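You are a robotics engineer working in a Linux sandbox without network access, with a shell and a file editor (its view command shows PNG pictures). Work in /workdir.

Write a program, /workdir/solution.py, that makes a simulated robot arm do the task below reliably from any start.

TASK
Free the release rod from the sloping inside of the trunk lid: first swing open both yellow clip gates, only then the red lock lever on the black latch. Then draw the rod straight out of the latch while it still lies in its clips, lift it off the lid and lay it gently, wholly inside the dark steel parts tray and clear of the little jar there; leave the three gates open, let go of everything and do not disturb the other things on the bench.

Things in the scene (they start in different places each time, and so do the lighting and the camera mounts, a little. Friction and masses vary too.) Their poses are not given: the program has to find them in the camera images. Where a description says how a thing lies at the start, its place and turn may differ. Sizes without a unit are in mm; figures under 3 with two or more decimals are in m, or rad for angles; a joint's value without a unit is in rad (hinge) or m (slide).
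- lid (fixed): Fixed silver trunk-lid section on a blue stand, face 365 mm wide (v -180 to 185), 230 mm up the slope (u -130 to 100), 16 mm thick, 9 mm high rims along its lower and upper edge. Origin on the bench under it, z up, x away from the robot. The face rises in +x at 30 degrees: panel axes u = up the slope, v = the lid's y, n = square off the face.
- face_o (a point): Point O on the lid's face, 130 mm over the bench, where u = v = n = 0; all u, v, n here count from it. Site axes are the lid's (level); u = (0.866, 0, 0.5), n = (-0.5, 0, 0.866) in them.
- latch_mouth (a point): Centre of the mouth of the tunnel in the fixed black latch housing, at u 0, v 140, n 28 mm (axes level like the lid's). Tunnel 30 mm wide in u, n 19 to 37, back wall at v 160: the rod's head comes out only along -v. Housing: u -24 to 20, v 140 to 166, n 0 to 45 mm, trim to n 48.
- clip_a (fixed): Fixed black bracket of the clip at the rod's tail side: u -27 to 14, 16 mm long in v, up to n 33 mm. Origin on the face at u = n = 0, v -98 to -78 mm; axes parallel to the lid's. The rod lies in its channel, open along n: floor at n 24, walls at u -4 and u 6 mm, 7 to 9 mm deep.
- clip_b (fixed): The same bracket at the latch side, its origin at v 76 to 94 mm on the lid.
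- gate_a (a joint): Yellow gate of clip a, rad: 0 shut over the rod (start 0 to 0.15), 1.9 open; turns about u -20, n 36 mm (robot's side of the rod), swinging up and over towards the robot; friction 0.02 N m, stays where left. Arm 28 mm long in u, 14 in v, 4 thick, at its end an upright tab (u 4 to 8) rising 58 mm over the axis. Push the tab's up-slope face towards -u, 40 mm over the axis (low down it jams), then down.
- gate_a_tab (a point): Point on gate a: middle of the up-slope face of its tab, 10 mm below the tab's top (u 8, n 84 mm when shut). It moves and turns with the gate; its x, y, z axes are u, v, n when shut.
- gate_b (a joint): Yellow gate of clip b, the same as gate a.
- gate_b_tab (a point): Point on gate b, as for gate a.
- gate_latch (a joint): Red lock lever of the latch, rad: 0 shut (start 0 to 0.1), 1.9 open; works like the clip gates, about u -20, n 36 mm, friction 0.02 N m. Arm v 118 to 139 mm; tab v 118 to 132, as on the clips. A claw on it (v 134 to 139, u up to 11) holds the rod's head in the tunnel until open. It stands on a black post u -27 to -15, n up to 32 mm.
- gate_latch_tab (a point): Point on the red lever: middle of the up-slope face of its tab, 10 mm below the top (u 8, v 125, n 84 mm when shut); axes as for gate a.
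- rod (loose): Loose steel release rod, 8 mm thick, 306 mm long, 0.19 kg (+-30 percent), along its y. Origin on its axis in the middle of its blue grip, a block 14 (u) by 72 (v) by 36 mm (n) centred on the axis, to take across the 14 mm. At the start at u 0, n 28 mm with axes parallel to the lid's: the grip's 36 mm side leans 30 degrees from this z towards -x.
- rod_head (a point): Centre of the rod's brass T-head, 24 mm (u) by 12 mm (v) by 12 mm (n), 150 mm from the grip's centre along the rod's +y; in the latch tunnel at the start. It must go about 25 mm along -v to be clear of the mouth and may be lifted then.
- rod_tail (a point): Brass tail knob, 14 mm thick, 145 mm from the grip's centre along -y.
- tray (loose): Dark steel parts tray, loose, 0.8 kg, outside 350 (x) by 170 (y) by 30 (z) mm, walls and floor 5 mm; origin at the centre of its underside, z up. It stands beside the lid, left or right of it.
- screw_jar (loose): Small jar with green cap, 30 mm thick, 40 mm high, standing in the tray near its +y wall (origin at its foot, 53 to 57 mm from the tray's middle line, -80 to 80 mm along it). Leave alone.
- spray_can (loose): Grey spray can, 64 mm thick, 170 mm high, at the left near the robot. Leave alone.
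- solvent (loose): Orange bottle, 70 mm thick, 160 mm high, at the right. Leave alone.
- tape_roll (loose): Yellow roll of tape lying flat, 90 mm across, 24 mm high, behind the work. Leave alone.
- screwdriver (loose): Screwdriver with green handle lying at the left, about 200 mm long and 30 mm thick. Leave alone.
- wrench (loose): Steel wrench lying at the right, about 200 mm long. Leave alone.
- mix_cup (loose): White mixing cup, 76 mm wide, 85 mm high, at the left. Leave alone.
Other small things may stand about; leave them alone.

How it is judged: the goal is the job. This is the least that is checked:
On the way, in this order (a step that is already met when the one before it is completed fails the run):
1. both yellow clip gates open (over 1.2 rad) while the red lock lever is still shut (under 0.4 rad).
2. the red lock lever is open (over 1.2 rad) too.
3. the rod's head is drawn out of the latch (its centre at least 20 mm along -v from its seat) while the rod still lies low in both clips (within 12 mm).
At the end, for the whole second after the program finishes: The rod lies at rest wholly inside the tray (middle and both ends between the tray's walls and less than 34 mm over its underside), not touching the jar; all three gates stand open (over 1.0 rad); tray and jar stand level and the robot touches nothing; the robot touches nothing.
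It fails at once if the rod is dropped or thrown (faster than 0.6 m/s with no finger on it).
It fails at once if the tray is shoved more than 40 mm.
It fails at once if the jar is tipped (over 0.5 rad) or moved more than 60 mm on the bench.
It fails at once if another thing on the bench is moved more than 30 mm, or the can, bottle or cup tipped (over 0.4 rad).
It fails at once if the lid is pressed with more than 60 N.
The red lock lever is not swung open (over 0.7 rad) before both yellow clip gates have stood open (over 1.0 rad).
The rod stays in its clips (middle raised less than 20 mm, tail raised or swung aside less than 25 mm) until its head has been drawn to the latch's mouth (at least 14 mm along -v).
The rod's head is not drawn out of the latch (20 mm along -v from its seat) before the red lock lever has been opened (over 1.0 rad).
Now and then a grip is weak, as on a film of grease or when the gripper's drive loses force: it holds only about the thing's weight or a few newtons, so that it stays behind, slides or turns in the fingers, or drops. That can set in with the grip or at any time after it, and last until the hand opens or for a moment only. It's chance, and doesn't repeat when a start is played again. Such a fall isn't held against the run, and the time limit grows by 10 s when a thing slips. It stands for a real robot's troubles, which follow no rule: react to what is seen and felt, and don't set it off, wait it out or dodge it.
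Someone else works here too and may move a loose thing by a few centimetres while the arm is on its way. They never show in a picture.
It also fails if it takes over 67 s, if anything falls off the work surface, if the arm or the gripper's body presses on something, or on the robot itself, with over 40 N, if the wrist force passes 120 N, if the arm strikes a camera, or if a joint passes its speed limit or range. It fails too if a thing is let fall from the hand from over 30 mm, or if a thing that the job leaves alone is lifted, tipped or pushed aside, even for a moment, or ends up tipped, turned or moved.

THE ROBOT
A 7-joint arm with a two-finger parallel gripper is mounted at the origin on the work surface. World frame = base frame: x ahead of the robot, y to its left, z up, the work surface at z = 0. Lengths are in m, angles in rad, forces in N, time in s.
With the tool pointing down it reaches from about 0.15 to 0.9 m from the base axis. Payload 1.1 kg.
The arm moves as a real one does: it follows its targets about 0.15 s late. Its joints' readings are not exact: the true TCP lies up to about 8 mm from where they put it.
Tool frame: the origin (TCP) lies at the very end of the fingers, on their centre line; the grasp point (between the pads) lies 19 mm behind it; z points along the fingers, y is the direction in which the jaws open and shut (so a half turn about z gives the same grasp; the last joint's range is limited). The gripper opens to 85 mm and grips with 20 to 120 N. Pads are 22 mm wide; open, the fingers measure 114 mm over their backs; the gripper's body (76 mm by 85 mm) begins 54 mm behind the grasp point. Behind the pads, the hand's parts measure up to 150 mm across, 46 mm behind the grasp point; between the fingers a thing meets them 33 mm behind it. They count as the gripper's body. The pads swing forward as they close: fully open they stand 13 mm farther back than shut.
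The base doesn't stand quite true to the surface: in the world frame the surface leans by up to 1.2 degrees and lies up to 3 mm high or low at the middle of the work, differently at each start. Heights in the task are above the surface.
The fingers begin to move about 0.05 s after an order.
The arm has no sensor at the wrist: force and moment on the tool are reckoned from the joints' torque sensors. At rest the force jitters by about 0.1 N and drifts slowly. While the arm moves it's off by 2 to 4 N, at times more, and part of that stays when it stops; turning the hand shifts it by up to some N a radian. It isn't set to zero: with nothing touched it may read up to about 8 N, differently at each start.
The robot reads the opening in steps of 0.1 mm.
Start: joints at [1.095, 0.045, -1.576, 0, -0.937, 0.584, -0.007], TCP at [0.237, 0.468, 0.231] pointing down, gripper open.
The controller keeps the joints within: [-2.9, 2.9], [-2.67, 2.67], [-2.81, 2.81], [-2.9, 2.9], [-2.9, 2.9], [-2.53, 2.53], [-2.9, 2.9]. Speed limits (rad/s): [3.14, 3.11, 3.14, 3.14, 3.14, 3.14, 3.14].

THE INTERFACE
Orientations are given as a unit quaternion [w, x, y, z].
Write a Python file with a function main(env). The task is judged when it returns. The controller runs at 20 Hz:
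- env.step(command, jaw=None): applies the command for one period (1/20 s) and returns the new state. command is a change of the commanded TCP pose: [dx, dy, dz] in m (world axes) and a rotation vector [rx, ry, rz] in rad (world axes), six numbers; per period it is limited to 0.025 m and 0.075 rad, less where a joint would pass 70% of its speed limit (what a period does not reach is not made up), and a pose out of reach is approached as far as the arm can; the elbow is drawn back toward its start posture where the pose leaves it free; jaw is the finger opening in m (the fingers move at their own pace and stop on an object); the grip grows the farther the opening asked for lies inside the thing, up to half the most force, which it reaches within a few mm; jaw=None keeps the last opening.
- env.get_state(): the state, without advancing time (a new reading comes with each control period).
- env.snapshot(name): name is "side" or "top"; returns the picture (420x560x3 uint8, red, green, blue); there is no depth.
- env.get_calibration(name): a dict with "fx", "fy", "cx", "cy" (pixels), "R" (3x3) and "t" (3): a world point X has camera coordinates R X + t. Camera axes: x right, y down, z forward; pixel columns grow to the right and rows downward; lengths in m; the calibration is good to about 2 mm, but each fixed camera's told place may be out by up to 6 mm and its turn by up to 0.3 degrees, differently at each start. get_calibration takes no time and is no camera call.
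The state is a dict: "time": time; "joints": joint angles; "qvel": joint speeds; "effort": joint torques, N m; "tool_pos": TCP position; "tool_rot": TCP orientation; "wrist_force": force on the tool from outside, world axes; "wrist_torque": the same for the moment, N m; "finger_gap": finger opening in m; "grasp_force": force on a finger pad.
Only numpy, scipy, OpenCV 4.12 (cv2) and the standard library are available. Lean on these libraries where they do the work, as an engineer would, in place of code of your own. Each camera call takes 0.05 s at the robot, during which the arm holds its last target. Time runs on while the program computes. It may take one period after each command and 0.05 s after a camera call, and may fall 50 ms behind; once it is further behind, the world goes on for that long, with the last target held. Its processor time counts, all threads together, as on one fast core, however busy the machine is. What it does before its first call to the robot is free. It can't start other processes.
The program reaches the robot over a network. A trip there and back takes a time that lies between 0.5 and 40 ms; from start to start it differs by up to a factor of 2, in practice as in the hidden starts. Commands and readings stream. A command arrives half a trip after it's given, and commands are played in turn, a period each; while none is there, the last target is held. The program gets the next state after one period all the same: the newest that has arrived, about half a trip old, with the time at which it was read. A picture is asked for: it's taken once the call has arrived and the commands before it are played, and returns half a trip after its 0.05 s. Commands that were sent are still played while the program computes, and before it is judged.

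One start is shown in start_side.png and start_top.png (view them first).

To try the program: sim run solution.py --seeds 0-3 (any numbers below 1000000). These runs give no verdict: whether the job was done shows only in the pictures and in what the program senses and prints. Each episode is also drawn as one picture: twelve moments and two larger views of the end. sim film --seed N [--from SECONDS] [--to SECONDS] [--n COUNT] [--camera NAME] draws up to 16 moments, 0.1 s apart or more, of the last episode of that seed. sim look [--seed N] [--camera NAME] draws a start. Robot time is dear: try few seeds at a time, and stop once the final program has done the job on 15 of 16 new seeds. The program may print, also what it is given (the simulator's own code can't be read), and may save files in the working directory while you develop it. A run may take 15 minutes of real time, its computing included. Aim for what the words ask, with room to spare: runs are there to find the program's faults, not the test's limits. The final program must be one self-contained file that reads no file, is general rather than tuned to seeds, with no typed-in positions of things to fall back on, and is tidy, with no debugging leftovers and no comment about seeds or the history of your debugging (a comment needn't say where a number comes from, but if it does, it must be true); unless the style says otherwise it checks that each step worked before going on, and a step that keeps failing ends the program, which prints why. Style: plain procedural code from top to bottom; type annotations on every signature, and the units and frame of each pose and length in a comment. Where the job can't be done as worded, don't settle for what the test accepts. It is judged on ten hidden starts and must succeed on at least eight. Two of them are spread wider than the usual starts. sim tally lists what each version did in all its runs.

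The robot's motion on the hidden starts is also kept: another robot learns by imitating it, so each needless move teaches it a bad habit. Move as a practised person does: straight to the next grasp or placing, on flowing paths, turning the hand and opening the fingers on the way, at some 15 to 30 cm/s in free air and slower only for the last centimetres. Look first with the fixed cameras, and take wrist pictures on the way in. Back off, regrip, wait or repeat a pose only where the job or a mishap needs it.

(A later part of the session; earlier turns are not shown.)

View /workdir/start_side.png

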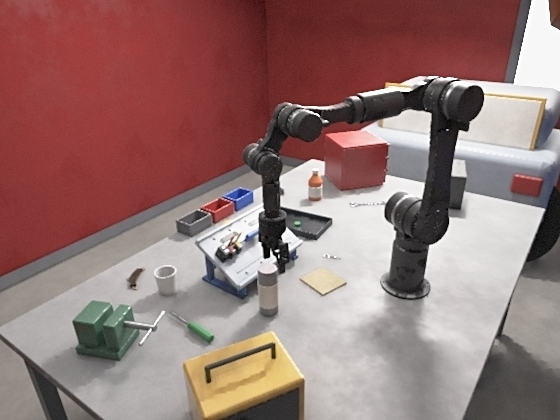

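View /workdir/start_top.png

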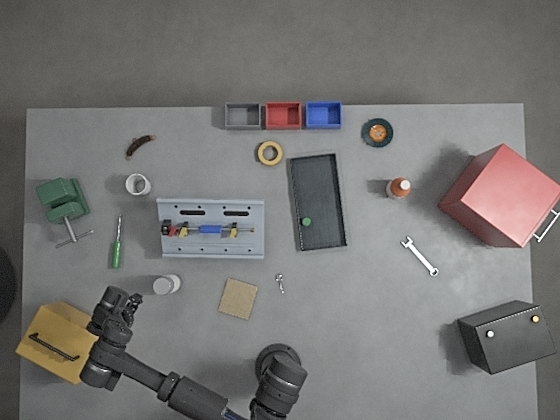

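```bash
cd /workdir; cat > pl.py <<'E'
import pickle,sys
from p_vision import *
d=pickle.load(open(f"data/r{sys.argv[1]}.pkl","rb")); lid=lid_frame(d["notes"]["lid"])
t0,t1=float(sys.argv[2]),float(sys.argv[3]); st=int(sys.argv[4]) if len(sys.argv)>4 else 1
pos=d["s0"]["tool_pos"].copy(); f0=d["s0"]["wrist_force"]
np.set_printoptions(suppress=True,linewidth=200,precision=1,floatmode="fixed")
if len(sys.argv)>5: lid=Frame(np.zeros(3),np.eye(3))
for k,(c,j,s) in enumerate(d["log"]):
    pos=pos+c[:3]
    if t0<=s["time"]<=t1 and k%st==0: print("%.2f"%s["time"],to_local(lid,pos)/MM,to_local(lid,s["tool_pos"])/MM,"F",(s["wrist_force"]-f0)@lid.axes,"T",(s["wrist_torque"]-d["s0"]["wrist_torque"])@lid.axes*100,"gap %.1f %.0f"%(s["finger_gap"]*1e3,s["grasp_force"]))
E
python3 pl.py 71734 3 8.3; python3 pl.py 39755 9.5 12.9
```

```bash
cd /workdir; python3 pl.py 71734 22 36 2 ; python3 pl.py 39755 23 28 3; python3 - <<'E'
import pickle,numpy as np
for k in ("71734","39755"):
    d=pickle.load(open(f"data/r{k}.pkl","rb")); q=np.array([s["joints"] for _,_,s in d["log"]]); print(q.min(0).round(2),q.max(0).round(2))
    F=np.array([np.linalg.norm(s["wrist_force"]-d["s0"]["wrist_force"]) for _,_,s in d["log"]]); print([(round(d["log"][i][2]["time"],1),round(F[i])) for i in range(1,len(F)-1) if F[i]>25 and F[i]>=F[i-1] and F[i]>F[i+1]])
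E
```

```text
3.04 [  7.9 134.0 142.6] [-12.2 172.0 159.2] F [-2.5  1.6 -0.4] T [37.9 84.6  5.8] gap 0.0 0
3.09 [ 13.0 124.2 139.0] [ -7.4 161.4 155.5] F [-3.0  0.9 -0.6] T [19.3 94.5 13.8] gap 0.0 0
3.14 [ 17.7 115.6 135.2] [ -2.0 150.9 152.0] F [-3.2 -1.6 -0.4] T [-17.4 102.8  26.4] gap 0.0 0
3.19 [ 22.0 108.2 131.0] [  3.4 140.5 148.6] F [-2.7 -0.7  0.1] T [ 4.1 97.4 19.1] gap 0.0 0
3.24 [ 25.9 102.0 126.6] [  8.5 130.5 145.2] F [-2.4 -0.4  0.8] T [ 9.2 96.2 17.8] gap 0.0 0
3.29 [ 29.4  97.0 121.9] [ 13.4 121.4 141.5] F [-3.2 -0.1  0.8] T [ 15.5 109.3  16.3] gap 0.0 0
3.34 [ 32.5  92.7 117.2] [ 17.8 113.2 137.5] F [-3.6 -0.3  0.5] T [ 13.7 117.4  18.4] gap 0.0 0
3.39 [ 34.9  89.3 112.4] [ 21.9 106.2 133.4] F [-3.5 -0.6  0.8] T [  6.0 117.8  19.1] gap 0.0 0
3.44 [ 36.6  87.0 107.5] [ 25.7 100.3 128.9] F [-4.0 -0.5  0.8] T [  6.3 130.8  20.5] gap 0.0 0
3.49 [ 37.6  85.5 102.6] [ 29.0  95.3 124.3] F [-4.3  0.6  1.7] T [ 25.6 137.5  15.9] gap 0.0 0
3.54 [38.0 85.0 97.6] [ 31.8  91.4 119.6] F [-4.0  0.7  0.6] T [ 29.0 127.6  14.2] gap 0.0 0
3.59 [38.0 85.0 92.6] [ 34.4  88.4 114.6] F [-3.7  0.7  0.2] T [ 25.8 118.5  15.7] gap 0.0 0
3.64 [38.0 85.0 87.7] [ 36.3  86.6 109.2] F [-3.5 -1.0 -0.8] T [ -2.0 112.0  21.6] gap 0.0 0
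3.69 [38.0 85.0 83.8] [ 37.3  85.7 103.6] F [-3.7  0.2 -0.2] T [ 14.9 120.3  17.1] gap 0.0 0
3.74 [38.0 85.0 80.9] [37.9 84.9 98.3] F [-4.1  0.3 -0.4] T [ 19.4 123.5  15.8] gap 0.0 0
3.79 [38.0 85.0 78.9] [38.5 84.0 93.4] F [-3.3 -0.6 -0.2] T [  3.0 112.6  22.5] gap 0.0 0
3.84 [38.0 85.0 78.0] [39.2 83.6 89.3] F [-3.3 -0.9 -0.1] T [ -2.5 112.4  22.6] gap 0.0 0
3.89 [38.0 85.0 78.0] [39.9 83.6 85.9] F [-3.1 -0.5 -0.1] T [  1.7 109.6  21.1] gap 0.0 0
3.94 [38.0 85.0 78.0] [40.3 83.8 83.5] F [-3.8 -0.0  0.2] T [  8.0 120.8  21.1] gap 0.0 0
3.99 [38.0 85.0 78.0] [40.5 84.1 81.8] F [-3.5  0.2  0.9] T [ 12.4 122.9  20.9] gap 0.0 0
4.04 [38.0 85.0 78.0] [40.3 84.4 80.8] F [-3.6  0.6  0.7] T [ 18.6 123.6  14.9] gap 0.0 0
4.09 [38.0 85.0 78.0] [40.0 84.6 80.2] F [-3.8  0.9  0.7] T [ 24.5 122.7  14.8] gap 0.0 0
4.14 [38.0 85.0 78.0] [39.8 84.8 79.8] F [-3.6  0.4  0.7] T [ 20.3 116.5  16.5] gap 0.0 0
4.35 [37.3 85.0 78.0] [39.1 85.2 79.1] F [-3.5  0.3  0.2] T [ 19.5 116.6  17.6] gap 0.0 0
4.40 [35.9 85.0 78.0] [38.9 85.2 79.0] F [-3.6  0.4  0.3] T [ 18.8 116.0  18.3] gap 0.0 0
4.45 [33.8 85.0 78.0] [38.6 85.3 78.8] F [-3.3  0.4  0.1] T [ 15.0 111.8  17.2] gap 0.0 0
4.50 [31.0 85.0 78.0] [37.9 85.5 78.3] F [-2.6  0.1  0.5] T [ 13.1 106.1  18.1] gap 0.0 0
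4.55 [27.5 85.0 78.0] [36.2 86.0 77.3] F [-2.6  0.1  0.5] T [ 10.9 107.0  18.0] gap 0.0 0
4.60 [24.0 85.0 78.0] [34.0 86.6 76.3] F [-2.8  0.2  0.2] T [ 11.8 105.6  20.3] gap 0.0 0
4.65 [20.5 85.0 78.1] [31.5 86.9 76.0] F [-3.4 -0.1  0.2] T [  5.9 117.4  20.7] gap 0.0 0
4.70 [17.0 85.0 78.3] [28.9 86.8 76.1] F [-3.2  0.4  0.7] T [ 16.7 112.8  19.3] gap 0.0 0
4.75 [13.6 85.0 78.7] [26.2 86.4 76.6] F [-2.9 -0.4  0.1] T [  8.4 108.7  20.2] gap 0.0 0
4.80 [10.2 85.0 79.1] [23.2 86.1 77.2] F [-3.5  0.0 -0.1] T [ 10.8 115.7  19.3] gap 0.0 0
4.85 [ 6.7 85.0 79.5] [19.7 85.9 77.8] F [-3.1 -0.6 -0.2] T [  4.3 106.6  19.7] gap 0.0 0
4.90 [ 3.2 85.0 79.8] [16.2 85.7 78.4] F [-3.4  0.1 -0.4] T [ 10.8 103.2  19.2] gap -0.0 0
4.95 [-0.2 85.0 80.0] [13.6 85.5 79.2] F [-1.9  1.0  1.1] T [26.0 80.6 18.9] gap -0.0 1
5.00 [-3.7 85.0 80.0] [10.9 85.3 80.1] F [-1.9  0.4  2.7] T [15.2 84.9 21.0] gap -0.0 1
5.05 [-7.2 85.0 80.0] [ 7.9 85.1 80.8] F [-0.0  1.3  6.6] T [31.3 48.1 20.7] gap -0.0 3
5.10 [-10.7  85.0  80.0] [ 5.3 85.0 81.5] F [0.5 2.0 9.6] T [43.4 43.6 19.8] gap -0.0 4
5.15 [-14.2  85.0  80.0] [ 2.7 85.0 82.1] F [ 0.3  1.7 12.2] T [36.3 46.0 22.7] gap -0.0 5
5.20 [-17.7  85.0  80.0] [-0.2 84.9 82.5] F [ 0.3  1.7 15.6] T [36.6 53.0 23.2] gap -0.0 6
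5.25 [-21.2  85.0  80.0] [-3.6 84.9 82.8] F [-0.3  0.9 14.6] T [27.6 66.9 23.0] gap -0.0 6
5.30 [-24.7  85.0  80.0] [-7.6 84.9 82.9] F [-1.3  2.0 16.5] T [34.7 84.6 16.5] gap -0.0 7
5.35 [-28.2  85.0  80.0] [-12.1  84.9  82.7] F [-2.8  0.7  7.0] T [ 16.0 112.9  17.3] gap -0.0 2
5.40 [-31.7  85.0  79.7] [-17.1  85.0  81.9] F [-3.6  0.1  5.4] T [  5.7 115.3  17.3] gap -0.0 2
5.45 [-35.1  85.0  79.2] [-21.8  85.0  81.2] F [-2.9 -1.2  2.4] T [-10.9 102.2  21.3] gap -0.0 1
5.50 [-38.3  85.0  78.2] [-25.7  85.1  80.7] F [-2.6 -0.6 -0.3] T [ 1.9 91.8 20.0] gap -0.0 0
5.55 [-41.4  85.0  76.8] [-29.3  85.2  80.2] F [-2.1 -0.2  0.2] T [ 7.9 90.0 19.4] gap -0.0 0
5.60 [-44.3  85.0  75.0] [-32.8  85.3  79.6] F [-2.9 -0.2  0.5] T [ 11.8 101.4  15.8] gap -0.0 0
5.65 [-46.5  85.0  73.4] [-36.0  85.3  78.8] F [-3.0 -0.3  0.6] T [  2.9 103.8  21.2] gap -0.0 0
5.70 [-48.1  85.0  72.1] [-39.3  85.4  77.6] F [-2.8 -0.9 -0.3] T [-7.1 95.3 23.7] gap -0.0 0
5.75 [-49.1  85.0  71.2] [-42.5  85.6  76.2] F [-1.9 -0.4  0.2] T [ 5.0 85.1 18.9] gap -0.0 0
5.80 [-49.6  85.0  70.7] [-45.6  85.9  74.7] F [-3.1  0.4  0.1] T [ 15.7 102.8  18.0] gap -0.0 0
5.85 [-49.6  85.0  70.7] [-48.0  86.2  73.3] F [-3.1  0.9 -0.3] T [ 27.5 100.1  15.8] gap -0.0 0
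5.90 [-49.6  85.0  70.7] [-49.3  86.2  72.2] F [-2.5  0.3 -0.2] T [17.6 93.1 18.4] gap -0.0 0
5.95 [-49.6  85.0  70.7] [-49.8  86.1  71.6] F [-2.2  0.5 -0.6] T [20.2 88.4 18.9] gap -0.0 0
6.00 [-49.6  85.0  70.7] [-50.0  86.1  71.3] F [-2.2  1.1 -0.1] T [30.1 94.6 16.4] gap -0.0 0
6.05 [-49.6  85.0  70.7] [-50.0  86.0  71.2] F [-2.9  1.2  0.3] T [ 33.7 102.4  16.4] gap -0.0 1
6.10 [-49.6  85.0  70.0] [-50.0  86.0  71.1] F [-3.2  1.8  0.4] T [ 40.7 108.5  15.2] gap 0.0 1
6.15 [-49.6  85.0  69.2] [-50.0  86.0  71.1] F [-3.3  1.8  0.5] T [ 42.6 113.9  15.2] gap 0.0 1
6.20 [-49.6  85.0  68.5] [-50.0  85.9  71.0] F [-3.8  2.2  1.0] T [ 50.2 120.1  14.9] gap 0.0 1
6.25 [-49.6  85.0  67.7] [-49.9  85.9  70.9] F [-4.7  2.4  1.6] T [ 54.1 136.1  12.6] gap 0.0 1
6.30 [-49.6  85.0  67.0] [-49.9  85.9  70.8] F [-5.5  2.9  2.2] T [ 62.3 153.7  13.2] gap 0.0 2
6.35 [-49.6  85.0  66.2] [-49.9  85.8  70.6] F [-6.2  3.6  3.2] T [ 74.3 171.5  11.4] gap 0.0 2
6.40 [-49.6  85.0  65.5] [-50.2  85.8  70.2] F [-7.0  3.4  3.8] T [ 74.0 184.4  12.6] gap 0.0 2
6.45 [-49.6  85.0  64.7] [-50.6  85.8  69.6] F [-7.7  3.9  4.4] T [ 81.6 197.6  10.6] gap 0.0 3
6.50 [-49.6  85.0  64.0] [-51.0  85.8  68.9] F [-8.1  4.0  5.2] T [ 82.9 210.1  12.2] gap 0.0 3
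6.55 [-49.6  85.0  63.2] [-51.6  85.8  68.1] F [-9.2  3.9  5.8] T [ 82.8 228.1  11.1] gap 0.0 3
6.60 [-49.6  85.0  62.5] [-52.0  85.8  67.3] F [-9.2  4.3  6.0] T [ 88.8 228.7  10.5] gap -0.0 3
6.65 [-49.6  85.0  61.7] [-52.5  85.8  66.5] F [-9.9  4.7  6.2] T [ 97.3 238.0  10.7] gap -0.0 4
6.70 [-49.6  85.0  61.0] [-52.9  85.8  65.7] F [-10.5   5.1   5.6] T [ 96.7 232.7  10.7] gap -0.0 3
6.75 [-49.6  85.0  60.2] [-53.3  85.8  64.9] F [-11.2   4.8   6.9] T [ 93.4 267.9   9.6] gap -0.0 4
6.80 [-49.6  85.0  59.5] [-53.7  85.8  64.1] F [-12.8   4.4   7.6] T [ 87.5 296.4  12.1] gap -0.0 4
6.85 [-49.6  85.0  58.7] [-54.1  85.8  63.2] F [-13.0   4.3   7.2] T [ 90.6 299.5   9.3] gap -0.0 4
6.90 [-49.6  85.0  58.0] [-54.4  85.9  62.4] F [-13.1   4.3   8.2] T [ 91.4 304.7   8.0] gap -0.0 4
6.95 [-49.6  85.0  57.2] [-54.8  85.9  61.6] F [-13.9   4.3   8.2] T [ 85.5 320.4  10.2] gap -0.0 4
7.00 [-49.6  85.0  56.5] [-55.1  86.0  60.8] F [-13.8   4.6   6.9] T [ 88.3 313.0  10.1] gap -0.0 4
7.05 [-49.6  85.0  55.7] [-55.3  86.0  60.0] F [-14.3   3.9   7.3] T [ 82.6 324.1  11.7] gap -0.0 4
7.10 [-49.6  85.0  55.0] [-55.5  86.1  59.2] F [-14.2   4.4   7.1] T [ 87.6 321.6   8.8] gap -0.0 4
7.15 [-49.6  85.0  54.2] [-55.7  86.2  58.4] F [-15.3   4.0   7.9] T [ 87.0 341.0   7.8] gap -0.0 5
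7.20 [-49.6  85.0  53.5] [-55.9  86.2  57.6] F [-14.6   5.1   6.8] T [ 96.1 326.7   8.1] gap -0.0 4
7.25 [-49.6  85.0  52.7] [-56.1  86.3  56.8] F [-15.2   4.3   6.4] T [ 88.9 338.6   6.1] gap -0.0 5
7.30 [-49.6  85.0  52.0] [-56.4  86.4  56.0] F [-14.7   4.1   6.0] T [ 83.4 331.2   9.9] gap -0.0 5
7.35 [-49.6  85.0  51.2] [-56.6  86.4  55.2] F [-15.0   4.0   6.3] T [ 77.8 341.1  11.2] gap -0.0 5
7.40 [-49.6  85.0  50.5] [-56.8  86.5  54.4] F [-15.4   3.6   6.7] T [ 76.0 345.0  10.5] gap -0.0 5
7.45 [-49.6  85.0  49.7] [-56.9  86.5  53.7] F [-16.1   3.1  13.7] T [ 60.3 355.1  11.1] gap -0.0 8
7.50 [-49.6  85.0  49.7] [-57.0  86.5  53.2] F [-16.5   3.5  20.7] T [ 65.2 364.9   9.6] gap -0.0 10
7.55 [-49.6  85.0  49.7] [-57.1  86.5  52.8] F [-17.2   4.0  26.9] T [ 66.8 377.9   6.6] gap -0.0 12
7.60 [-49.6  85.0  49.7] [-57.1  86.5  52.5] F [-17.5   4.2  30.9] T [ 68.7 383.7   5.9] gap -0.0 14
7.65 [-49.6  85.0  49.7] [-57.1  86.4  52.4] F [-17.8   4.3  32.9] T [ 69.7 390.3   4.3] gap -0.0 15
7.86 [-49.6  85.0  50.7] [-57.1  86.4  52.4] F [-18.6   4.6  33.6] T [ 74.3 401.5   3.1] gap -0.0 15
7.91 [-49.6  85.0  52.7] [-57.1  86.4  52.4] F [-18.6   4.6  33.5] T [ 75.2 401.3   3.2] gap -0.0 15
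7.96 [-49.7  85.0  55.7] [-57.1  86.5  52.4] F [-18.5   4.6  33.6] T [ 74.0 402.7   4.4] gap -0.0 15
8.01 [-49.7  85.0  59.7] [-57.1  86.4  52.4] F [-18.5   4.6  33.1] T [ 73.5 404.5   3.3] gap -0.0 15
8.06 [-49.8  85.0  64.7] [-56.9  86.5  52.9] F [-19.8   4.1  24.6] T [ 67.7 424.5   0.5] gap -0.0 12
8.11 [-49.8  85.0  69.7] [-56.4  86.8  54.4] F [-14.4   4.5   4.3] T [ 82.5 307.9   5.5] gap -0.0 4
8.16 [-49.9  85.0  74.7] [-55.1  86.8  56.9] F [-11.4   4.2   2.0] T [ 84.4 254.7  10.4] gap -0.0 3
8.21 [-49.9  85.0  79.7] [-53.6  86.6  60.5] F [-6.8  4.1  1.6] T [ 85.5 176.5  15.7] gap -0.0 2
8.26 [-48.9  84.0  83.8] [-51.5  85.9  64.9] F [-2.9 -0.7 -0.0] T [  3.9 111.7  20.4] gap -0.0 0
9.53 [  3.2 -88.0  79.8] [ 16.5 -88.1  79.4] F [2.3 3.1 3.3] T [25.0  9.8  3.7] gap -0.0 1
9.57 [ -0.2 -88.0  80.0] [ 12.8 -88.0  79.8] F [2.9 3.5 3.9] T [24.0 10.6  1.5] gap -0.0 1
9.62 [ -3.7 -88.0  80.0] [  9.3 -88.0  80.2] F [2.9 3.0 4.5] T [24.6 11.3 -1.4] gap -0.0 1
9.68 [ -7.2 -88.0  80.0] [  5.7 -88.0  80.4] F [2.9 3.0 3.3] T [16.4 14.4 -1.9] gap -0.0 1
9.72 [-10.7 -88.0  80.0] [  2.0 -88.0  80.6] F [2.7 2.9 3.2] T [21.6 14.5 -0.3] gap -0.0 0
9.78 [-14.2 -88.0  80.0] [ -1.7 -87.9  80.5] F [1.2 3.0 3.5] T [30.4 12.9 11.2] gap -0.0 0
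9.82 [-17.7 -88.0  80.0] [ -5.4 -87.8  80.4] F [1.4 2.8 2.6] T [28.2 12.6  8.9] gap -0.0 0
9.88 [-21.2 -88.0  80.0] [ -9.0 -87.7  80.4] F [0.5 3.2 2.1] T [28.3 17.7 15.6] gap -0.0 0
9.93 [-24.7 -88.0  80.0] [-12.6 -87.6  80.4] F [0.5 3.2 2.2] T [29.7 16.6 13.6] gap -0.0 0
9.97 [-28.2 -88.0  80.0] [-16.1 -87.6  80.4] F [0.2 2.7 1.4] T [22.6 19.3 16.4] gap -0.0 0
10.03 [-31.7 -88.0  79.7] [-19.6 -87.6  80.4] F [0.9 2.8 1.7] T [25.8 17.1  9.2] gap -0.0 0
10.07 [-35.1 -88.0  79.2] [-23.0 -87.6  80.4] F [1.9 2.4 1.7] T [24.4 16.7  3.8] gap -0.0 0
10.12 [-38.3 -88.0  78.2] [-26.4 -87.7  80.3] F [1.9 2.7 2.4] T [27.6 14.5  2.2] gap -0.0 0
10.18 [-41.4 -88.0  76.8] [-29.8 -87.7  80.1] F [2.9 2.5 1.8] T [23.8 16.4 -8.1] gap -0.0 0
10.22 [-44.3 -88.0  75.0] [-33.1 -87.7  79.6] F [1.8 2.2 1.0] T [15.5 20.1  1.1] gap -0.0 0
10.28 [-46.5 -88.0  73.4] [-36.2 -87.8  78.8] F [1.8 2.1 1.5] T [21.9 16.7 -0.7] gap -0.0 0
10.32 [-48.1 -88.0  72.1] [-39.3 -87.7  77.5] F [2.0 2.4 2.3] T [28.7 16.7  1.1] gap -0.0 0
10.38 [-49.1 -88.0  71.2] [-42.4 -87.6  76.0] F [2.1 2.4 1.8] T [23.6 19.9 -1.3] gap -0.0 0
10.43 [-49.6 -88.0  70.7] [-45.2 -87.5  74.5] F [2.1 2.8 2.2] T [27.7 17.1 -2.3] gap -0.0 0
10.47 [-49.6 -88.0  70.7] [-47.5 -87.3  73.2] F [2.5 3.3 1.8] T [26.6 17.7 -5.1] gap -0.0 0
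10.53 [-49.6 -88.0  70.7] [-49.2 -87.1  72.1] F [2.3 3.7 2.0] T [28.7 16.8 -5.6] gap -0.0 0
10.57 [-49.6 -88.0  70.7] [-50.1 -87.0  71.5] F [1.9 3.7 1.7] T [25.0 22.2 -0.1] gap -0.0 0
10.62 [-49.6 -88.0  70.7] [-50.3 -87.1  71.2] F [2.0 3.7 1.5] T [28.7 24.6 -1.2] gap -0.0 0
10.68 [-49.6 -88.0  70.7] [-50.2 -87.1  71.1] F [1.5 3.9 2.0] T [32.7 32.2 -4.2] gap 0.0 0
10.72 [-49.6 -88.0  70.0] [-50.1 -87.2  71.1] F [1.7 3.5 1.8] T [29.7 31.4 -4.6] gap 0.0 0
10.78 [-49.6 -88.0  69.2] [-49.7 -87.3  71.1] F [1.8 3.4 1.8] T [30.9 25.5 -1.9] gap 0.0 0
10.82 [-49.6 -88.0  68.5] [-49.1 -87.6  71.1] F [2.3 3.6 1.4] T [25.2 23.1 -2.1] gap 0.0 0
10.88 [-49.6 -88.0  67.7] [-48.6 -87.8  71.0] F [2.5 3.6 1.2] T [24.5 23.1 -6.9] gap 0.0 0
10.93 [-49.6 -88.0  67.0] [-48.3 -88.0  70.9] F [1.8 3.6 1.6] T [27.0 32.9 -2.4] gap 0.0 0
10.97 [-49.6 -88.0  66.2] [-48.1 -88.2  70.6] F [2.0 3.9 2.2] T [28.1 33.6 -3.3] gap 0.0 0
11.03 [-49.6 -88.0  65.5] [-48.0 -88.4  70.1] F [2.0 4.1 1.7] T [27.2 34.0 -3.7] gap 0.0 0
11.07 [-49.6 -88.0  64.7] [-48.1 -88.6  69.2] F [1.9 4.0 1.8] T [28.2 34.1 -4.1] gap 0.0 0
11.12 [-49.6 -88.0  64.0] [-48.4 -88.8  68.2] F [1.4 3.8 1.3] T [21.8 39.4 -0.2] gap 0.0 0
11.18 [-49.6 -88.0  63.2] [-48.7 -88.8  67.2] F [1.4 3.3 2.1] T [23.3 38.1 -2.5] gap 0.0 0
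11.22 [-49.6 -88.0  62.5] [-48.9 -88.7  66.2] F [0.7 2.5 2.1] T [19.9 40.4  0.1] gap 0.0 0
11.28 [-49.6 -88.0  61.7] [-49.0 -88.6  65.2] F [0.5 2.5 2.1] T [15.3 41.3  2.4] gap 0.0 0
11.32 [-49.6 -88.0  61.0] [-49.1 -88.5  64.3] F [0.8 2.3 2.1] T [16.0 42.3  2.8] gap 0.0 0
11.38 [-49.6 -88.0  60.2] [-49.3 -88.3  63.5] F [0.7 2.1 2.5] T [ 6.5 53.6 -1.2] gap -0.0 1
11.43 [-49.6 -88.0  59.5] [-49.6 -88.2  62.6] F [0.0 1.8 3.1] T [ 8.2 62.4 -3.0] gap -0.0 1
11.47 [-49.6 -88.0  58.7] [-49.8 -88.0  61.8] F [-0.3  1.3  3.4] T [ 5.7 68.4 -7.2] gap -0.0 1
11.53 [-49.6 -88.0  58.0] [-49.9 -87.9  60.9] F [-0.5  1.5  3.5] T [ 4.7 72.4 -6.7] gap -0.0 1
11.57 [-49.6 -88.0  57.2] [-50.0 -87.7  60.2] F [-1.0  1.5  3.5] T [ 1.0 82.2 -3.8] gap -0.0 1
11.62 [-49.6 -88.0  56.5] [-50.1 -87.6  59.3] F [-1.8  1.5  3.8] T [ 1.7 92.3 -3.5] gap -0.0 2
11.68 [-49.6 -88.0  55.7] [-50.3 -87.5  58.6] F [-2.4  1.2  4.0] T [  1.3 102.8  -0.6] gap -0.0 2
11.72 [-49.6 -88.0  55.0] [-50.5 -87.4  57.8] F [-3.0  1.3  4.2] T [  1.4 110.3  -2.7] gap -0.0 2
11.78 [-49.6 -88.0  54.2] [-50.8 -87.4  57.0] F [-3.7  1.6  3.9] T [ -3.2 119.9   2.2] gap -0.0 2
11.82 [-49.6 -88.0  53.5] [-51.0 -87.3  56.2] F [-4.3  1.1  4.4] T [ -1.7 123.9   2.5] gap -0.0 2
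11.88 [-49.6 -88.0  52.7] [-51.3 -87.3  55.4] F [-4.4  0.7  4.3] T [ -4.0 131.0   1.2] gap -0.0 2
11.93 [-49.6 -88.0  52.0] [-51.5 -87.2  54.6] F [-4.5  0.6  4.3] T [ -6.0 136.8  -1.4] gap -0.0 2
11.97 [-49.6 -88.0  51.2] [-51.8 -87.2  53.8] F [-4.8  0.6  4.6] T [ -5.3 141.8  -1.3] gap -0.0 2
12.03 [-49.6 -88.0  50.5] [-52.0 -87.1  53.0] F [-5.0  0.3  4.4] T [ -6.6 147.7  -2.0] gap -0.0 3
12.07 [-49.6 -88.0  49.7] [-52.2 -87.1  52.2] F [-5.4  0.1  7.7] T [ -8.8 152.6  -4.7] gap -0.0 4
12.12 [-49.6 -88.0  49.0] [-52.3 -87.1  51.6] F [-6.2  0.1 15.2] T [-12.3 171.7  -4.0] gap -0.0 8
12.18 [-49.6 -88.0  49.0] [-52.3 -87.1  51.1] F [-7.4  0.2 22.0] T [-18.5 188.1  -2.8] gap -0.0 11
12.22 [-49.6 -88.0  49.0] [-52.4 -87.1  50.7] F [-8.0  0.5 28.7] T [-15.4 202.5  -4.3] gap -0.0 14
12.28 [-49.6 -88.0  49.0] [-52.4 -87.1  50.5] F [-8.5  0.5 33.0] T [-18.3 210.4  -4.4] gap -0.0 16
12.32 [-49.6 -88.0  49.0] [-52.4 -87.1  50.3] F [-8.7  0.6 35.0] T [-17.0 215.7  -5.4] gap -0.0 17
12.53 [-49.6 -88.0  50.0] [-52.4 -87.1  50.3] F [-9.4  0.6 35.9] T [-13.7 227.3  -4.4] gap -0.0 18
12.58 [-49.7 -88.0  52.0] [-52.4 -87.1  50.3] F [-9.4  0.7 35.8] T [-13.8 224.9  -3.3] gap -0.0 18
12.63 [-49.7 -88.0  55.0] [-52.4 -87.1  50.3] F [-9.3  0.6 36.2] T [-13.5 224.9  -5.3] gap -0.0 18
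12.68 [-49.7 -88.0  59.0] [-52.3 -87.1  50.4] F [-9.8  0.5 34.3] T [-13.5 234.5  -5.1] gap -0.0 17
12.73 [-49.8 -88.0  64.0] [-52.2 -86.9  51.1] F [-9.2 -1.5 23.6] T [-49.0 222.9  -4.6] gap -0.0 12
12.78 [-49.8 -88.0  69.0] [-52.0 -86.7  52.6] F [-6.0 -0.5  4.0] T [-25.5 131.0   6.3] gap -0.0 2
12.83 [-49.9 -88.0  74.0] [-50.2 -86.9  55.3] F [2.2 1.7 0.3] T [14.7 18.5 -2.2] gap -0.0 0
12.88 [-49.9 -88.0  79.0] [-50.5 -86.5  58.9] F [1.4 2.6 0.5] T [18.6 24.5  5.1] gap -0.0 0
```

```text
22.02 [ 0.0  0.0 23.4] [ 1.2  0.1 32.5] F [-3.2  0.4  0.7] T [ 17.7 113.1  19.5] gap 50.0 0
22.12 [ 0.0  0.0 22.0] [ 0.6  0.3 27.2] F [-3.1  0.2  0.2] T [ 16.9 106.8  16.2] gap 50.0 0
22.23 [ 0.0  0.0 22.0] [ 0.3  0.5 23.9] F [-3.4  0.5 -0.2] T [ 18.3 111.6  16.4] gap 50.0 0
22.32 [ 0.0  0.0 22.0] [ 0.3  0.4 22.8] F [-3.4  0.5  0.1] T [ 18.8 114.2  19.0] gap 50.0 0
22.43 [ 0.0  0.0 22.0] [ 0.5  0.3 22.7] F [-3.0  0.8  0.3] T [ 23.7 111.9  16.8] gap 50.0 0
22.68 [ 0.0  0.0 22.0] [ 0.6  0.2 22.7] F [-3.2  0.6 -0.0] T [ 21.5 111.4  15.0] gap 48.6 0
22.78 [ 0.0  0.0 22.0] [ 0.6  0.2 22.6] F [-3.1  0.6  0.1] T [ 22.9 111.8  15.0] gap 41.9 0
22.88 [ 0.0  0.0 22.0] [ 0.5  0.2 22.4] F [-3.2  1.0  0.2] T [ 28.1 111.2  13.6] gap 37.8 0
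22.98 [ 0.0  0.0 22.0] [ 0.5  0.2 22.4] F [-3.1  0.8  0.3] T [ 26.1 109.8  14.4] gap 33.9 0
23.08 [ 0.0  0.0 22.0] [ 0.5  0.1 22.3] F [-3.1  0.7  0.3] T [ 22.7 108.9  15.7] gap 29.8 0
23.18 [ 0.0  0.0 22.0] [ 0.6  0.1 22.4] F [-3.3  0.6  0.4] T [ 22.3 110.0  17.1] gap 25.9 0
23.28 [ 0.0  0.0 22.0] [ 0.6  0.1 22.3] F [-2.5  1.0 -0.3] T [26.1 86.9 15.9] gap 21.8 1
23.38 [ 0.0  0.0 22.0] [ 2.2 -0.1 22.4] F [ 7.4  2.7 -2.7] T [ 61.2 -76.4  20.1] gap 18.0 5
23.48 [ 0.0  0.0 22.0] [ 4.1 -0.2 22.5] F [13.3  4.5 -2.0] T [  99.6 -179.0   20.6] gap 14.0 8
23.58 [ 0.0  0.0 22.0] [ 4.2 -0.2 22.5] F [6.3 0.5 0.3] T [ 29.7 -65.2  31.5] gap 12.9 60
23.68 [ 0.0  0.0 22.0] [ 4.2 -0.2 22.5] F [6.5 0.5 0.7] T [ 30.0 -65.6  33.0] gap 12.9 60
23.78 [ 0.0  0.0 22.0] [ 4.2 -0.2 22.5] F [6.5 0.4 0.5] T [ 30.1 -66.1  33.1] gap 12.9 60
23.88 [ 0.0  0.0 22.0] [ 4.2 -0.2 22.5] F [6.3 0.5 0.4] T [ 30.0 -64.3  33.5] gap 12.9 60
23.98 [ 0.0  0.0 22.0] [ 4.2 -0.2 22.5] F [6.3 0.4 0.6] T [ 31.4 -63.1  32.7] gap 12.9 60
24.24 [ 0.0 -0.4 22.0] [ 4.2 -0.2 22.5] F [6.4 0.3 0.4] T [ 31.9 -65.3  33.8] gap 12.9 60
24.34 [ 0.0 -2.4 22.0] [ 4.2 -0.2 22.5] F [6.4 0.1 0.5] T [ 28.4 -66.8  31.5] gap 12.9 60
24.44 [ 0.0 -6.0 22.0] [ 4.3 -0.3 22.5] F [4.0 3.9 6.2] T [ 89.5 -19.5  19.1] gap 12.9 60
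24.54 [  0.0 -10.0  22.0] [ 4.2 -1.3 22.5] F [2.9 5.6 7.6] T [109.1   0.5   9.1] gap 12.9 61
24.64 [  0.0 -14.0  22.0] [ 4.2 -4.5 22.4] F [3.2 5.4 7.7] T [105.6  -4.2   9.8] gap 12.9 61
24.74 [  0.0 -18.0  22.0] [ 4.1 -8.4 22.4] F [2.6 4.9 7.4] T [104.2   5.9  12.8] gap 12.9 61
24.84 [  0.0 -22.0  22.0] [  4.1 -12.3  22.3] F [3.8 5.0 6.1] T [ 96.0 -12.8  14.6] gap 12.9 61
24.94 [  0.0 -25.6  22.0] [  4.1 -16.2  22.3] F [3.7 4.8 5.2] T [ 93.5 -14.2  13.0] gap 12.9 61
25.04 [  0.0 -27.6  22.0] [  4.0 -20.1  22.2] F [4.3 3.6 4.3] T [ 74.5 -29.1  19.3] gap 12.9 61
25.14 [  0.0 -28.0  22.0] [  4.0 -23.1  22.2] F [4.5 4.0 3.9] T [ 84.5 -32.6  18.7] gap 12.9 60
25.24 [  0.0 -28.0  22.0] [  4.0 -24.8  22.2] F [4.0 3.9 4.0] T [ 81.0 -26.2  20.6] gap 12.9 60
25.34 [  0.0 -28.0  22.0] [  4.0 -25.4  22.2] F [3.7 4.4 4.0] T [ 84.6 -20.5  16.3] gap 12.9 60
25.44 [  0.0 -28.0  22.0] [  4.0 -25.5  22.2] F [3.7 4.3 4.2] T [ 83.7 -21.6  15.5] gap 12.9 60
25.70 [  0.0 -28.0  23.8] [  4.0 -25.5  22.2] F [3.6 4.3 4.7] T [ 85.5 -17.3  15.1] gap 12.9 60
25.80 [  0.0 -28.0  28.0] [  4.0 -25.7  22.2] F [5.0 3.8 1.6] T [ 79.4 -45.8  19.9] gap 12.9 60
25.90 [  0.0 -28.0  34.0] [  3.9 -26.4  22.7] F [ 7.2  1.5 -5.8] T [ 36.4 -88.1  26.6] gap 12.9 59
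26.00 [  0.0 -28.0  40.0] [  3.7 -26.3  26.4] F [ 4.2 -0.5 -0.9] T [  1.8 -13.5  26.7] gap 12.9 59
26.10 [  0.0 -28.0  46.0] [ -0.3 -24.2  31.8] F [-3.3  0.2 -1.2] T [  8.0 114.4   9.1] gap 12.9 59
26.20 [  0.0 -28.0  52.0] [ -0.8 -25.3  38.6] F [-4.6 -1.3 -2.3] T [-10.8 127.9  25.3] gap 12.9 60
26.30 [  0.0 -28.0  58.0] [ -1.1 -26.1  45.7] F [-5.1 -0.4 -3.3] T [ -0.8 134.2  25.4] gap 12.9 60
26.40 [  0.0 -28.0  64.0] [ -1.2 -26.5  52.3] F [-5.3 -0.9 -1.9] T [ -7.6 146.6  25.9] gap 12.9 60
26.50 [  0.0 -28.0  72.7] [ -1.4 -26.7  58.6] F [-5.1 -0.9 -1.3] T [ -6.5 145.4  26.6] gap 12.9 60
26.60 [  0.0 -28.0  85.0] [ -1.0 -26.9  65.9] F [-5.2 -1.4 -2.6] T [-16.5 139.8  27.5] gap 12.9 60
26.70 [  0.0 -28.0 100.0] [ -0.6 -27.1  75.9] F [-5.2 -0.2 -2.6] T [  0.4 142.8  21.9] gap 12.9 59
26.80 [  0.0 -28.0 115.0] [ -0.1 -27.4  89.2] F [-3.5 -0.8 -2.5] T [ -1.1 112.5  21.7] gap 12.9 60
26.90 [  0.0 -28.0 125.5] [  0.5 -27.7 104.1] F [-4.6 -1.0 -1.9] T [ -6.3 134.1  23.5] gap 12.9 60
27.00 [  0.0 -28.0 130.0] [  1.2 -28.1 117.8] F [-4.4  0.8 -0.9] T [ 22.3 131.9  17.1] gap 12.9 60
27.10 [  0.0 -28.0 130.0] [  1.5 -28.3 126.8] F [-3.4  0.4 -2.7] T [ 13.4 109.1  16.9] gap 12.9 60
27.20 [  0.0 -28.0 130.0] [  1.2 -28.1 129.9] F [-3.9  0.4 -2.4] T [ 16.7 118.3  15.8] gap 12.9 60
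27.30 [  0.0 -28.0 130.0] [  0.4 -27.7 130.1] F [-3.7  0.6 -3.5] T [ 17.6 113.4  16.7] gap 12.9 60
27.62 [  1.4 -22.2 129.5] [  0.1 -27.5 130.1] F [-3.4  0.6 -3.2] T [ 16.8 112.4  18.1] gap 12.9 60
27.73 [  4.6  -8.6 128.2] [ -0.3 -26.7 130.2] F [-4.2 -1.1 -2.8] T [ -4.8 119.7  20.2] gap 12.9 60
27.82 [  9.2  10.8 126.4] [  0.7 -19.3 129.7] F [-4.9 -1.1 -2.1] T [ -1.8 133.1  21.3] gap 12.9 60
27.93 [ 13.8  30.2 124.6] [  3.7  -4.7 128.1] F [-4.6 -0.6 -1.8] T [  8.4 130.4  18.0] gap 12.9 60
28.02 [ 18.4  49.5 122.8] [  7.8  13.9 126.4] F [-2.3 -0.1 -2.1] T [10.1 89.1 15.6] gap 12.9 60
28.12 [ 23.0  68.9 121.0] [ 13.1  33.2 125.1] F [-2.7  1.0 -1.4] T [26.2 97.7  9.7] gap 12.9 59
28.23 [ 27.6  88.3 119.2] [ 20.4  52.1 125.2] F [-2.1 -0.8 -2.5] T [-1.9 81.5 17.0] gap 12.9 59
28.32 [ 32.2 107.7 117.4] [ 25.5  71.5 124.0] F [-0.1 -0.2 -1.9] T [11.4 48.3  9.4] gap 12.9 59
28.43 [ 36.8 127.1 115.6] [ 30.1  91.0 122.2] F [ 0.0  0.2 -2.0] T [20.4 37.4  4.2] gap 12.9 59
28.52 [ 41.4 146.4 113.8] [ 34.8 110.3 120.4] F [ 0.1 -1.1 -3.0] T [-1.6 27.8 11.4] gap 12.9 59
28.62 [ 45.9 165.8 112.0] [ 39.6 129.7 118.6] F [ 1.0  0.2 -4.0] T [16.7  6.2  1.6] gap 12.9 59
28.73 [ 50.5 185.2 110.2] [ 44.3 149.0 116.7] F [ 1.3  0.0 -3.4] T [11.7  2.3 -0.5] gap 12.9 59
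28.82 [ 55.1 204.6 108.4] [ 49.0 168.4 114.9] F [-0.2 -0.6 -3.5] T [ 8.0 21.0  5.5] gap 12.9 59
28.93 [ 59.7 224.0 106.6] [ 53.7 187.7 113.1] F [ 2.7 -1.6 -3.4] T [-12.0 -23.1   7.1] gap 12.9 59
29.02 [ 64.3 243.4 104.8] [ 58.4 207.1 111.3] F [ 2.9 -0.7 -4.0] T [ -4.1 -34.0   3.9] gap 12.9 59
29.12 [ 68.9 262.7 103.0] [ 63.1 226.4 109.5] F [ 3.4 -2.0 -3.1] T [-23.4 -33.4   8.7] gap 12.9 59
29.23 [ 73.5 282.1 101.2] [ 68.1 244.6 107.7] F [ 2.4 -2.6 -4.7] T [-28.4 -42.5   9.6] gap 12.9 59
29.32 [ 78.1 301.5  99.4] [ 73.2 262.8 106.0] F [ 4.0 -3.4 -4.0] T [-42.9 -55.4  12.4] gap 12.9 59
29.43 [ 82.7 320.9  97.6] [ 77.8 282.4 104.1] F [ 3.5 -3.4 -5.2] T [-52.6 -66.2  15.8] gap 12.9 59
29.52 [ 87.3 340.3  95.8] [ 82.5 301.7 102.2] F [ 3.1 -3.1 -4.8] T [-49.3 -59.5  14.5] gap 12.9 59
29.62 [ 91.9 359.6  94.0] [ 87.1 321.1 100.4] F [ 4.4 -4.1 -7.0] T [-74.1 -98.3  16.7] gap 12.9 59
29.73 [ 96.5 379.0  92.2] [ 91.2 340.3  98.7] F [ 4.9 -4.2 -5.8] T [-73.3 -97.1  13.8] gap 12.9 59
29.82 [101.1 398.4  90.4] [ 95.0 359.3  97.1] F [ 4.9 -4.6 -5.0] T [-79.5 -94.5  16.6] gap 12.9 59
29.93 [104.7 416.2  87.7] [ 99.5 378.6  95.3] F [ 4.7 -6.3 -5.6] T [-109.3  -93.5   30.9] gap 12.9 59
30.02 [103.7 426.7  80.7] [104.2 397.6  93.1] F [ 6.2 -6.6 -5.9] T [-124.2 -125.4   28.5] gap 12.9 59
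30.12 [ 97.9 429.4  69.3] [106.8 413.2  88.7] F [ 5.8 -5.7 -4.9] T [-109.8 -111.6   24.3] gap 12.9 59
30.23 [ 90.4 429.4  56.3] [104.6 421.9  80.9] F [ 4.6 -5.6 -6.6] T [-106.5 -106.7   21.9] gap 12.9 59
30.32 [ 82.9 429.4  43.3] [100.8 426.0  70.6] F [ 6.6 -7.3 -5.8] T [-133.2 -129.6   29.4] gap 12.9 59
30.43 [ 75.4 429.4  30.3] [ 92.4 427.6  56.8] F [ 6.6 -7.4 -6.4] T [-135.9 -136.6   27.4] gap 12.9 59
30.52 [ 67.9 429.4  17.4] [ 83.0 428.3  42.5] F [ 5.7 -8.0 -5.9] T [-140.3 -119.8   33.9] gap 12.9 59
30.62 [ 60.4 429.4   4.4] [ 74.7 428.9  28.7] F [ 5.0 -7.4 -6.0] T [-128.1 -113.1   32.6] gap 12.9 59
30.73 [ 52.9 429.4  -8.6] [ 67.0 429.3  15.3] F [ 5.0 -6.3 -5.2] T [-112.9 -105.1   25.8] gap 12.9 59
30.82 [ 45.4 429.4 -21.6] [ 59.4 429.5   2.1] F [ 6.3 -7.0 -4.5] T [-118.2 -117.6   25.0] gap 12.9 59
30.93 [ 37.9 429.4 -34.6] [ 51.8 429.6 -11.0] F [ 5.3 -7.6 -4.7] T [-129.4 -104.0   35.1] gap 12.9 59
31.02 [ 30.4 429.4 -47.6] [ 44.3 429.7 -24.0] F [ 5.9 -7.7 -6.4] T [-140.0 -124.8   32.5] gap 12.9 59
31.12 [ 22.9 429.4 -60.6] [ 36.8 429.7 -37.0] F [ 5.9 -7.1 -5.7] T [-126.5 -119.0   27.8] gap 12.9 59
31.23 [ 16.9 429.4 -71.1] [ 29.3 429.8 -50.0] F [ 5.8 -7.5 -7.3] T [-142.5 -126.3   34.8] gap 12.9 59
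31.32 [ 13.8 429.4 -76.3] [ 21.9 429.7 -62.2] F [ 5.5 -7.1 -7.0] T [-131.1 -125.1   28.6] gap 12.9 59
31.43 [ 13.4 429.4 -77.0] [ 16.3 429.5 -71.1] F [ 4.8 -7.4 -7.1] T [-134.1 -115.1   33.6] gap 12.9 59
31.52 [ 13.4 429.4 -77.0] [ 13.9 429.5 -75.2] F [ 4.7 -7.0 -6.4] T [-125.4 -108.4   31.2] gap 12.9 59
31.62 [ 13.4 429.4 -77.0] [ 14.2 429.8 -76.1] F [ 5.0 -7.2 -5.2] T [-130.1 -101.6   35.7] gap 12.9 59
31.89 [ 12.9 429.4 -77.9] [ 14.5 429.9 -76.3] F [ 5.2 -7.1 -5.5] T [-129.6 -107.0   32.7] gap 12.9 59
31.99 [ 10.4 429.4 -82.2] [ 14.5 429.9 -76.5] F [ 5.5 -7.3 -5.3] T [-127.1 -107.1   31.1] gap 12.9 59
32.09 [  5.9 429.4 -90.0] [ 13.3 429.9 -78.6] F [ 5.5 -7.2 -5.3] T [-127.3 -108.1   30.3] gap 12.9 59
32.19 [  0.9 429.4 -98.7] [ 10.3 430.0 -83.9] F [ 5.4 -7.4 -5.0] T [-130.9 -109.6   33.7] gap 12.9 59
32.29 [  -2.6  429.4 -104.7] [  5.3 429.8 -91.7] F [ 5.2 -6.8 -5.4] T [-120.7 -105.1   29.6] gap 12.9 59
32.39 [  -4.1  429.4 -107.3] [ -0.0 429.6 -99.5] F [ 5.1 -6.1 -5.8] T [-113.1 -110.3   25.5] gap 12.9 59
32.49 [  -4.1  429.4 -107.3] [  -3.3  429.5 -104.6] F [ 3.9 -6.7 -6.8] T [-121.8  -97.8   35.6] gap 12.9 59
32.59 [  -4.1  429.4 -107.3] [  -4.1  429.6 -106.5] F [ 4.8 -8.0 -6.5] T [-141.2 -110.2   36.3] gap 12.9 59
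32.69 [  -4.4  429.4 -108.0] [  -3.7  429.7 -106.8] F [ 4.8 -8.1 -5.9] T [-141.3 -109.7   38.6] gap 12.9 59
32.79 [  -5.2  429.4 -109.3] [  -3.5  429.8 -106.9] F [ 4.9 -8.2 -5.5] T [-142.6 -105.9   40.7] gap 12.9 59
32.89 [  -5.9  429.4 -110.6] [  -3.4  429.9 -107.5] F [ 4.7 -8.0 -5.1] T [-138.8  -96.6   41.2] gap 12.9 59
32.99 [  -6.7  429.4 -111.9] [  -4.4  429.9 -108.9] F [ 4.9 -8.0 -5.0] T [-135.1  -97.0   38.8] gap 12.9 59
33.09 [  -7.4  429.4 -113.2] [  -5.6  429.8 -110.3] F [ 5.2 -7.4 -5.0] T [-128.0 -102.2   34.4] gap 12.9 59
33.19 [  -8.2  429.4 -114.5] [  -6.4  429.8 -111.7] F [ 5.7 -7.3 -5.0] T [-128.5 -108.7   33.9] gap 12.9 59
33.29 [  -8.9  429.4 -115.8] [  -7.2  429.8 -113.0] F [ 5.4 -7.2 -5.2] T [-126.8 -111.4   31.0] gap 12.9 59
33.39 [  -9.7  429.4 -117.1] [  -7.9  429.8 -114.3] F [ 5.8 -6.7 -5.0] T [-120.6 -114.6   27.9] gap 12.9 59
33.49 [ -10.4  429.4 -118.4] [  -8.7  429.8 -115.6] F [ 5.4 -6.9 -5.5] T [-125.3 -111.3   28.8] gap 12.9 59
33.59 [ -11.2  429.4 -119.7] [  -9.4  429.8 -116.9] F [ 5.2 -6.8 -5.8] T [-127.5 -109.4   31.7] gap 12.9 59
33.69 [ -11.9  429.4 -121.0] [ -10.2  429.8 -118.2] F [ 5.1 -6.7 -6.0] T [-127.0 -112.9   30.0] gap 12.9 59
33.79 [ -12.3  429.4 -121.6] [ -10.3  429.8 -118.5] F [ 8.8 -7.4  6.7] T [-131.2  -60.1   34.2] gap 12.9 61
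33.89 [ -12.3  429.4 -121.6] [ -10.3  429.8 -118.5] F [10.4 -8.0 12.0] T [-139.8  -31.9   38.7] gap 12.9 62
33.99 [ -12.3  429.4 -121.6] [ -10.3  429.8 -118.5] F [10.3 -8.1 11.9] T [-138.6  -30.3   39.6] gap 12.9 62
34.09 [ -12.3  429.4 -121.6] [ -10.3  429.8 -118.5] F [10.3 -8.0 12.0] T [-139.9  -31.9   38.5] gap 12.9 62
34.19 [ -12.3  429.4 -121.6] [ -10.3  429.8 -118.5] F [10.3 -8.0 12.1] T [-140.1  -31.9   39.7] gap 12.9 62
34.46 [ -12.3  429.4 -121.6] [ -10.3  429.8 -118.5] F [10.1 -8.3 12.7] T [-145.6  -21.7   40.5] gap 12.9 62
34.56 [ -12.3  429.4 -121.6] [  -9.9  430.2 -120.0] F [ 6.5 -6.5 -3.8] T [-120.9 -110.6   28.7] gap 21.2 0
34.66 [ -12.3  429.4 -121.6] [ -11.1  430.0 -121.1] F [ 6.6 -6.2 -3.2] T [-111.7 -113.9   23.0] gap 36.2 0
34.76 [ -12.3  429.4 -121.6] [ -11.6  429.9 -121.4] F [ 6.8 -6.3 -3.3] T [-114.2 -113.5   24.3] gap 40.0 0
34.86 [ -12.3  429.4 -121.6] [ -11.7  429.9 -121.4] F [ 6.8 -6.3 -3.2] T [-113.0 -114.8   25.0] gap 40.0 0
34.96 [ -11.6  429.4 -120.3] [ -11.7  429.9 -121.4] F [ 6.9 -6.5 -3.3] T [-113.8 -113.8   25.4] gap 40.0 0
35.06 [  -7.8  429.4 -113.8] [ -11.7  429.9 -121.4] F [ 6.9 -6.4 -3.1] T [-114.6 -113.9   24.2] gap 40.0 0
35.16 [  -1.1  429.4 -102.1] [ -11.9  429.7 -120.9] F [ 6.6 -6.5 -4.5] T [-117.6 -113.7   27.6] gap 40.0 0
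35.26 [  6.4 429.4 -89.2] [ -11.6  428.5 -113.8] F [ 5.5 -8.0 -4.3] T [-135.9 -108.5   37.7] gap 40.0 0
35.36 [ 13.9 429.4 -76.2] [  -2.8  429.0 -101.1] F [ 6.3 -7.7 -4.6] T [-139.4 -116.4   36.2] gap 40.0 0
35.46 [ 21.4 429.4 -63.2] [  7.7 429.7 -86.8] F [ 6.1 -7.6 -4.1] T [-138.1 -112.1   37.4] gap 40.0 0
35.56 [ 28.9 429.4 -50.2] [ 16.3 429.9 -73.0] F [ 6.3 -7.9 -4.0] T [-137.8 -110.4   36.3] gap 40.0 0
35.66 [ 35.0 429.4 -39.7] [ 23.9 429.9 -59.8] F [ 6.6 -7.1 -5.3] T [-137.7 -124.6   31.7] gap 40.0 0
35.76 [ 38.0 429.4 -34.4] [ 31.1 429.9 -47.6] F [ 6.1 -7.8 -4.1] T [-144.5 -105.3   40.3] gap 40.0 0
35.86 [ 38.4 429.4 -33.7] [ 36.6 430.0 -38.8] F [ 5.0 -7.9 -2.6] T [-137.7  -81.6   44.1] gap 40.0 0
35.96 [ 38.4 429.4 -33.7] [ 38.8 430.0 -34.6] F [ 6.3 -7.6 -2.7] T [-133.6  -99.9   36.3] gap 40.0 0
23.07 [ 0.0 -0.0 22.0] [ 6.2  0.5 22.8] F [11.5  3.8 11.8] T [  21.3 -174.6   13.1] gap 25.6 5
23.22 [ 0.0 -0.0 22.0] [ 9.1  0.6 23.1] F [15.4  1.7 11.4] T [  -1.9 -243.0    7.3] gap 19.6 7
23.37 [ 0.0 -0.0 22.0] [11.8  0.6 23.4] F [17.3  0.8  8.6] T [  -3.1 -268.1   11.7] gap 13.7 14
23.52 [ 0.0 -0.0 22.0] [11.9  0.6 23.4] F [13.6  1.4 18.7] T [   3.6 -212.2   15.2] gap 12.8 60
23.67 [ 0.0 -0.0 22.0] [11.9  0.6 23.4] F [13.5  1.4 18.8] T [   5.7 -210.7   14.0] gap 12.8 60
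23.82 [ 0.0 -0.0 22.0] [11.9  0.6 23.5] F [13.5  1.5 19.1] T [   4.2 -212.0   12.8] gap 12.8 60
24.12 [ 0.0 -0.4 22.0] [11.9  0.6 23.4] F [13.6  1.3 18.9] T [   4.5 -213.1   15.3] gap 12.8 60
24.27 [ 0.0 -4.0 22.0] [11.9  0.5 23.4] F [13.9  9.3 19.5] T [ 144.2 -218.6    9.5] gap 12.8 60
24.43 [  0.0 -10.0  22.0] [11.8 -1.5 23.4] F [13.3 13.0 24.9] T [ 193.9 -216.3   14.9] gap 12.8 60
24.57 [  0.0 -16.0  22.0] [11.9 -7.0 23.4] F [13.4 13.2 25.3] T [ 194.2 -212.2   16.2] gap 12.8 61
24.73 [  0.0 -22.0  22.0] [ 11.9 -13.1  23.3] F [13.9 13.6 25.8] T [ 199.9 -216.0   16.5] gap 12.8 61
24.88 [  0.0 -26.8  22.0] [ 11.8 -19.4  23.3] F [14.6 12.0 23.2] T [ 192.1 -232.3   13.3] gap 12.8 60
25.02 [  0.0 -28.0  22.0] [ 11.8 -24.6  23.4] F [15.9 11.7 18.7] T [ 177.5 -248.0   18.1] gap 12.8 60
25.18 [  0.0 -28.0  22.0] [ 11.8 -26.7  23.4] F [16.4 11.5 16.9] T [ 171.8 -247.9   11.2] gap 12.8 60
25.48 [  0.0 -28.0  22.6] [ 11.8 -26.9  23.4] F [16.0 11.6 16.7] T [ 171.8 -248.3   10.6] gap 12.8 60
25.63 [  0.0 -28.0  28.0] [ 11.8 -27.1  23.5] F [17.2  8.0  0.7] T [ 106.4 -267.0    8.9] gap 12.8 58
25.78 [  0.0 -28.0  37.0] [ 11.6 -27.7  27.0] F [18.3  4.2 -1.9] T [  19.6 -265.3    1.7] gap 12.8 59
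25.93 [  0.0 -28.0  46.0] [  4.5 -27.3  34.2] F [ 7.4  3.9 -1.3] T [ -1.5 -33.4 -84.5] gap 12.8 60
26.08 [  0.0 -28.0  55.0] [  2.2 -27.1  42.3] F [ 5.6  1.3 -1.6] T [  4.3 -58.2 -69.7] gap 12.8 60
26.23 [  0.0 -28.0  64.0] [ -1.1 -26.9  51.1] F [ 4.1  3.3 -1.5] T [ 22.2 -37.0 -52.0] gap 12.8 60
26.38 [  0.0 -28.0  78.4] [ -2.4 -27.3  61.7] F [ 1.4  3.1 -1.3] T [ 20.9  22.7 -14.6] gap 12.8 60
26.53 [  0.0 -28.0 100.0] [ -3.0 -27.4  76.0] F [-0.5  1.7 -1.8] T [14.6 49.0  1.4] gap 12.8 60
26.68 [  0.0 -28.0 121.0] [ -0.5 -27.6  97.4] F [ 0.8  2.9 -0.5] T [22.8 43.1  1.7] gap 12.8 60
26.83 [  0.0 -28.0 130.0] [  1.2 -27.7 118.5] F [0.3 3.2 0.5] T [28.0 42.3  2.5] gap 12.8 60
26.98 [  0.0 -28.0 130.0] [  1.6 -27.8 129.0] F [-1.0  3.0 -0.8] T [15.9 52.8 13.6] gap 12.8 60
27.13 [  0.0 -28.0 130.0] [  0.3 -27.8 130.0] F [-0.3  2.5 -1.4] T [17.0 50.0  6.1] gap 12.8 60
27.51 [  4.4 -39.0 128.1] [  0.7 -28.3 130.6] F [-1.1  2.7 -1.6] T [18.6 54.0 10.1] gap 12.8 60
27.66 [ 14.8 -64.6 123.6] [  4.4 -37.8 130.7] F [-1.2  3.4 -0.0] T [35.1 51.1  9.5] gap 12.8 60
27.81 [ 25.8 -92.1 118.8] [ 13.6 -60.6 126.6] F [-0.1  3.8  0.1] T [33.5 40.6  5.3] gap 12.8 60
27.96 [  36.9 -119.6  114.0] [ 24.5 -87.5 121.8] F [-0.2  3.2  0.1] T [32.6 35.4  3.9] gap 12.8 60
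[-0.92 -0.47 -2.17 -0.18 -1.03  0.06 -2.55] [ 1.09  0.57 -1.16  0.45 -0.67  0.75  0.51]
[(7.9, 39), (8.0, 39), (19.1, 67), (19.3, 47)]
[-0.41 -0.58 -2.28 -0.32 -0.97  0.02 -2.  ] [ 1.09  0.62 -1.08  0.21 -0.69  0.79 -0.01]
[(6.5, 41), (6.6, 41), (12.5, 37), (12.6, 37), (18.9, 72), (24.4, 31), (24.7, 32), (25.2, 26), (25.3, 26), (25.5, 26)]
```

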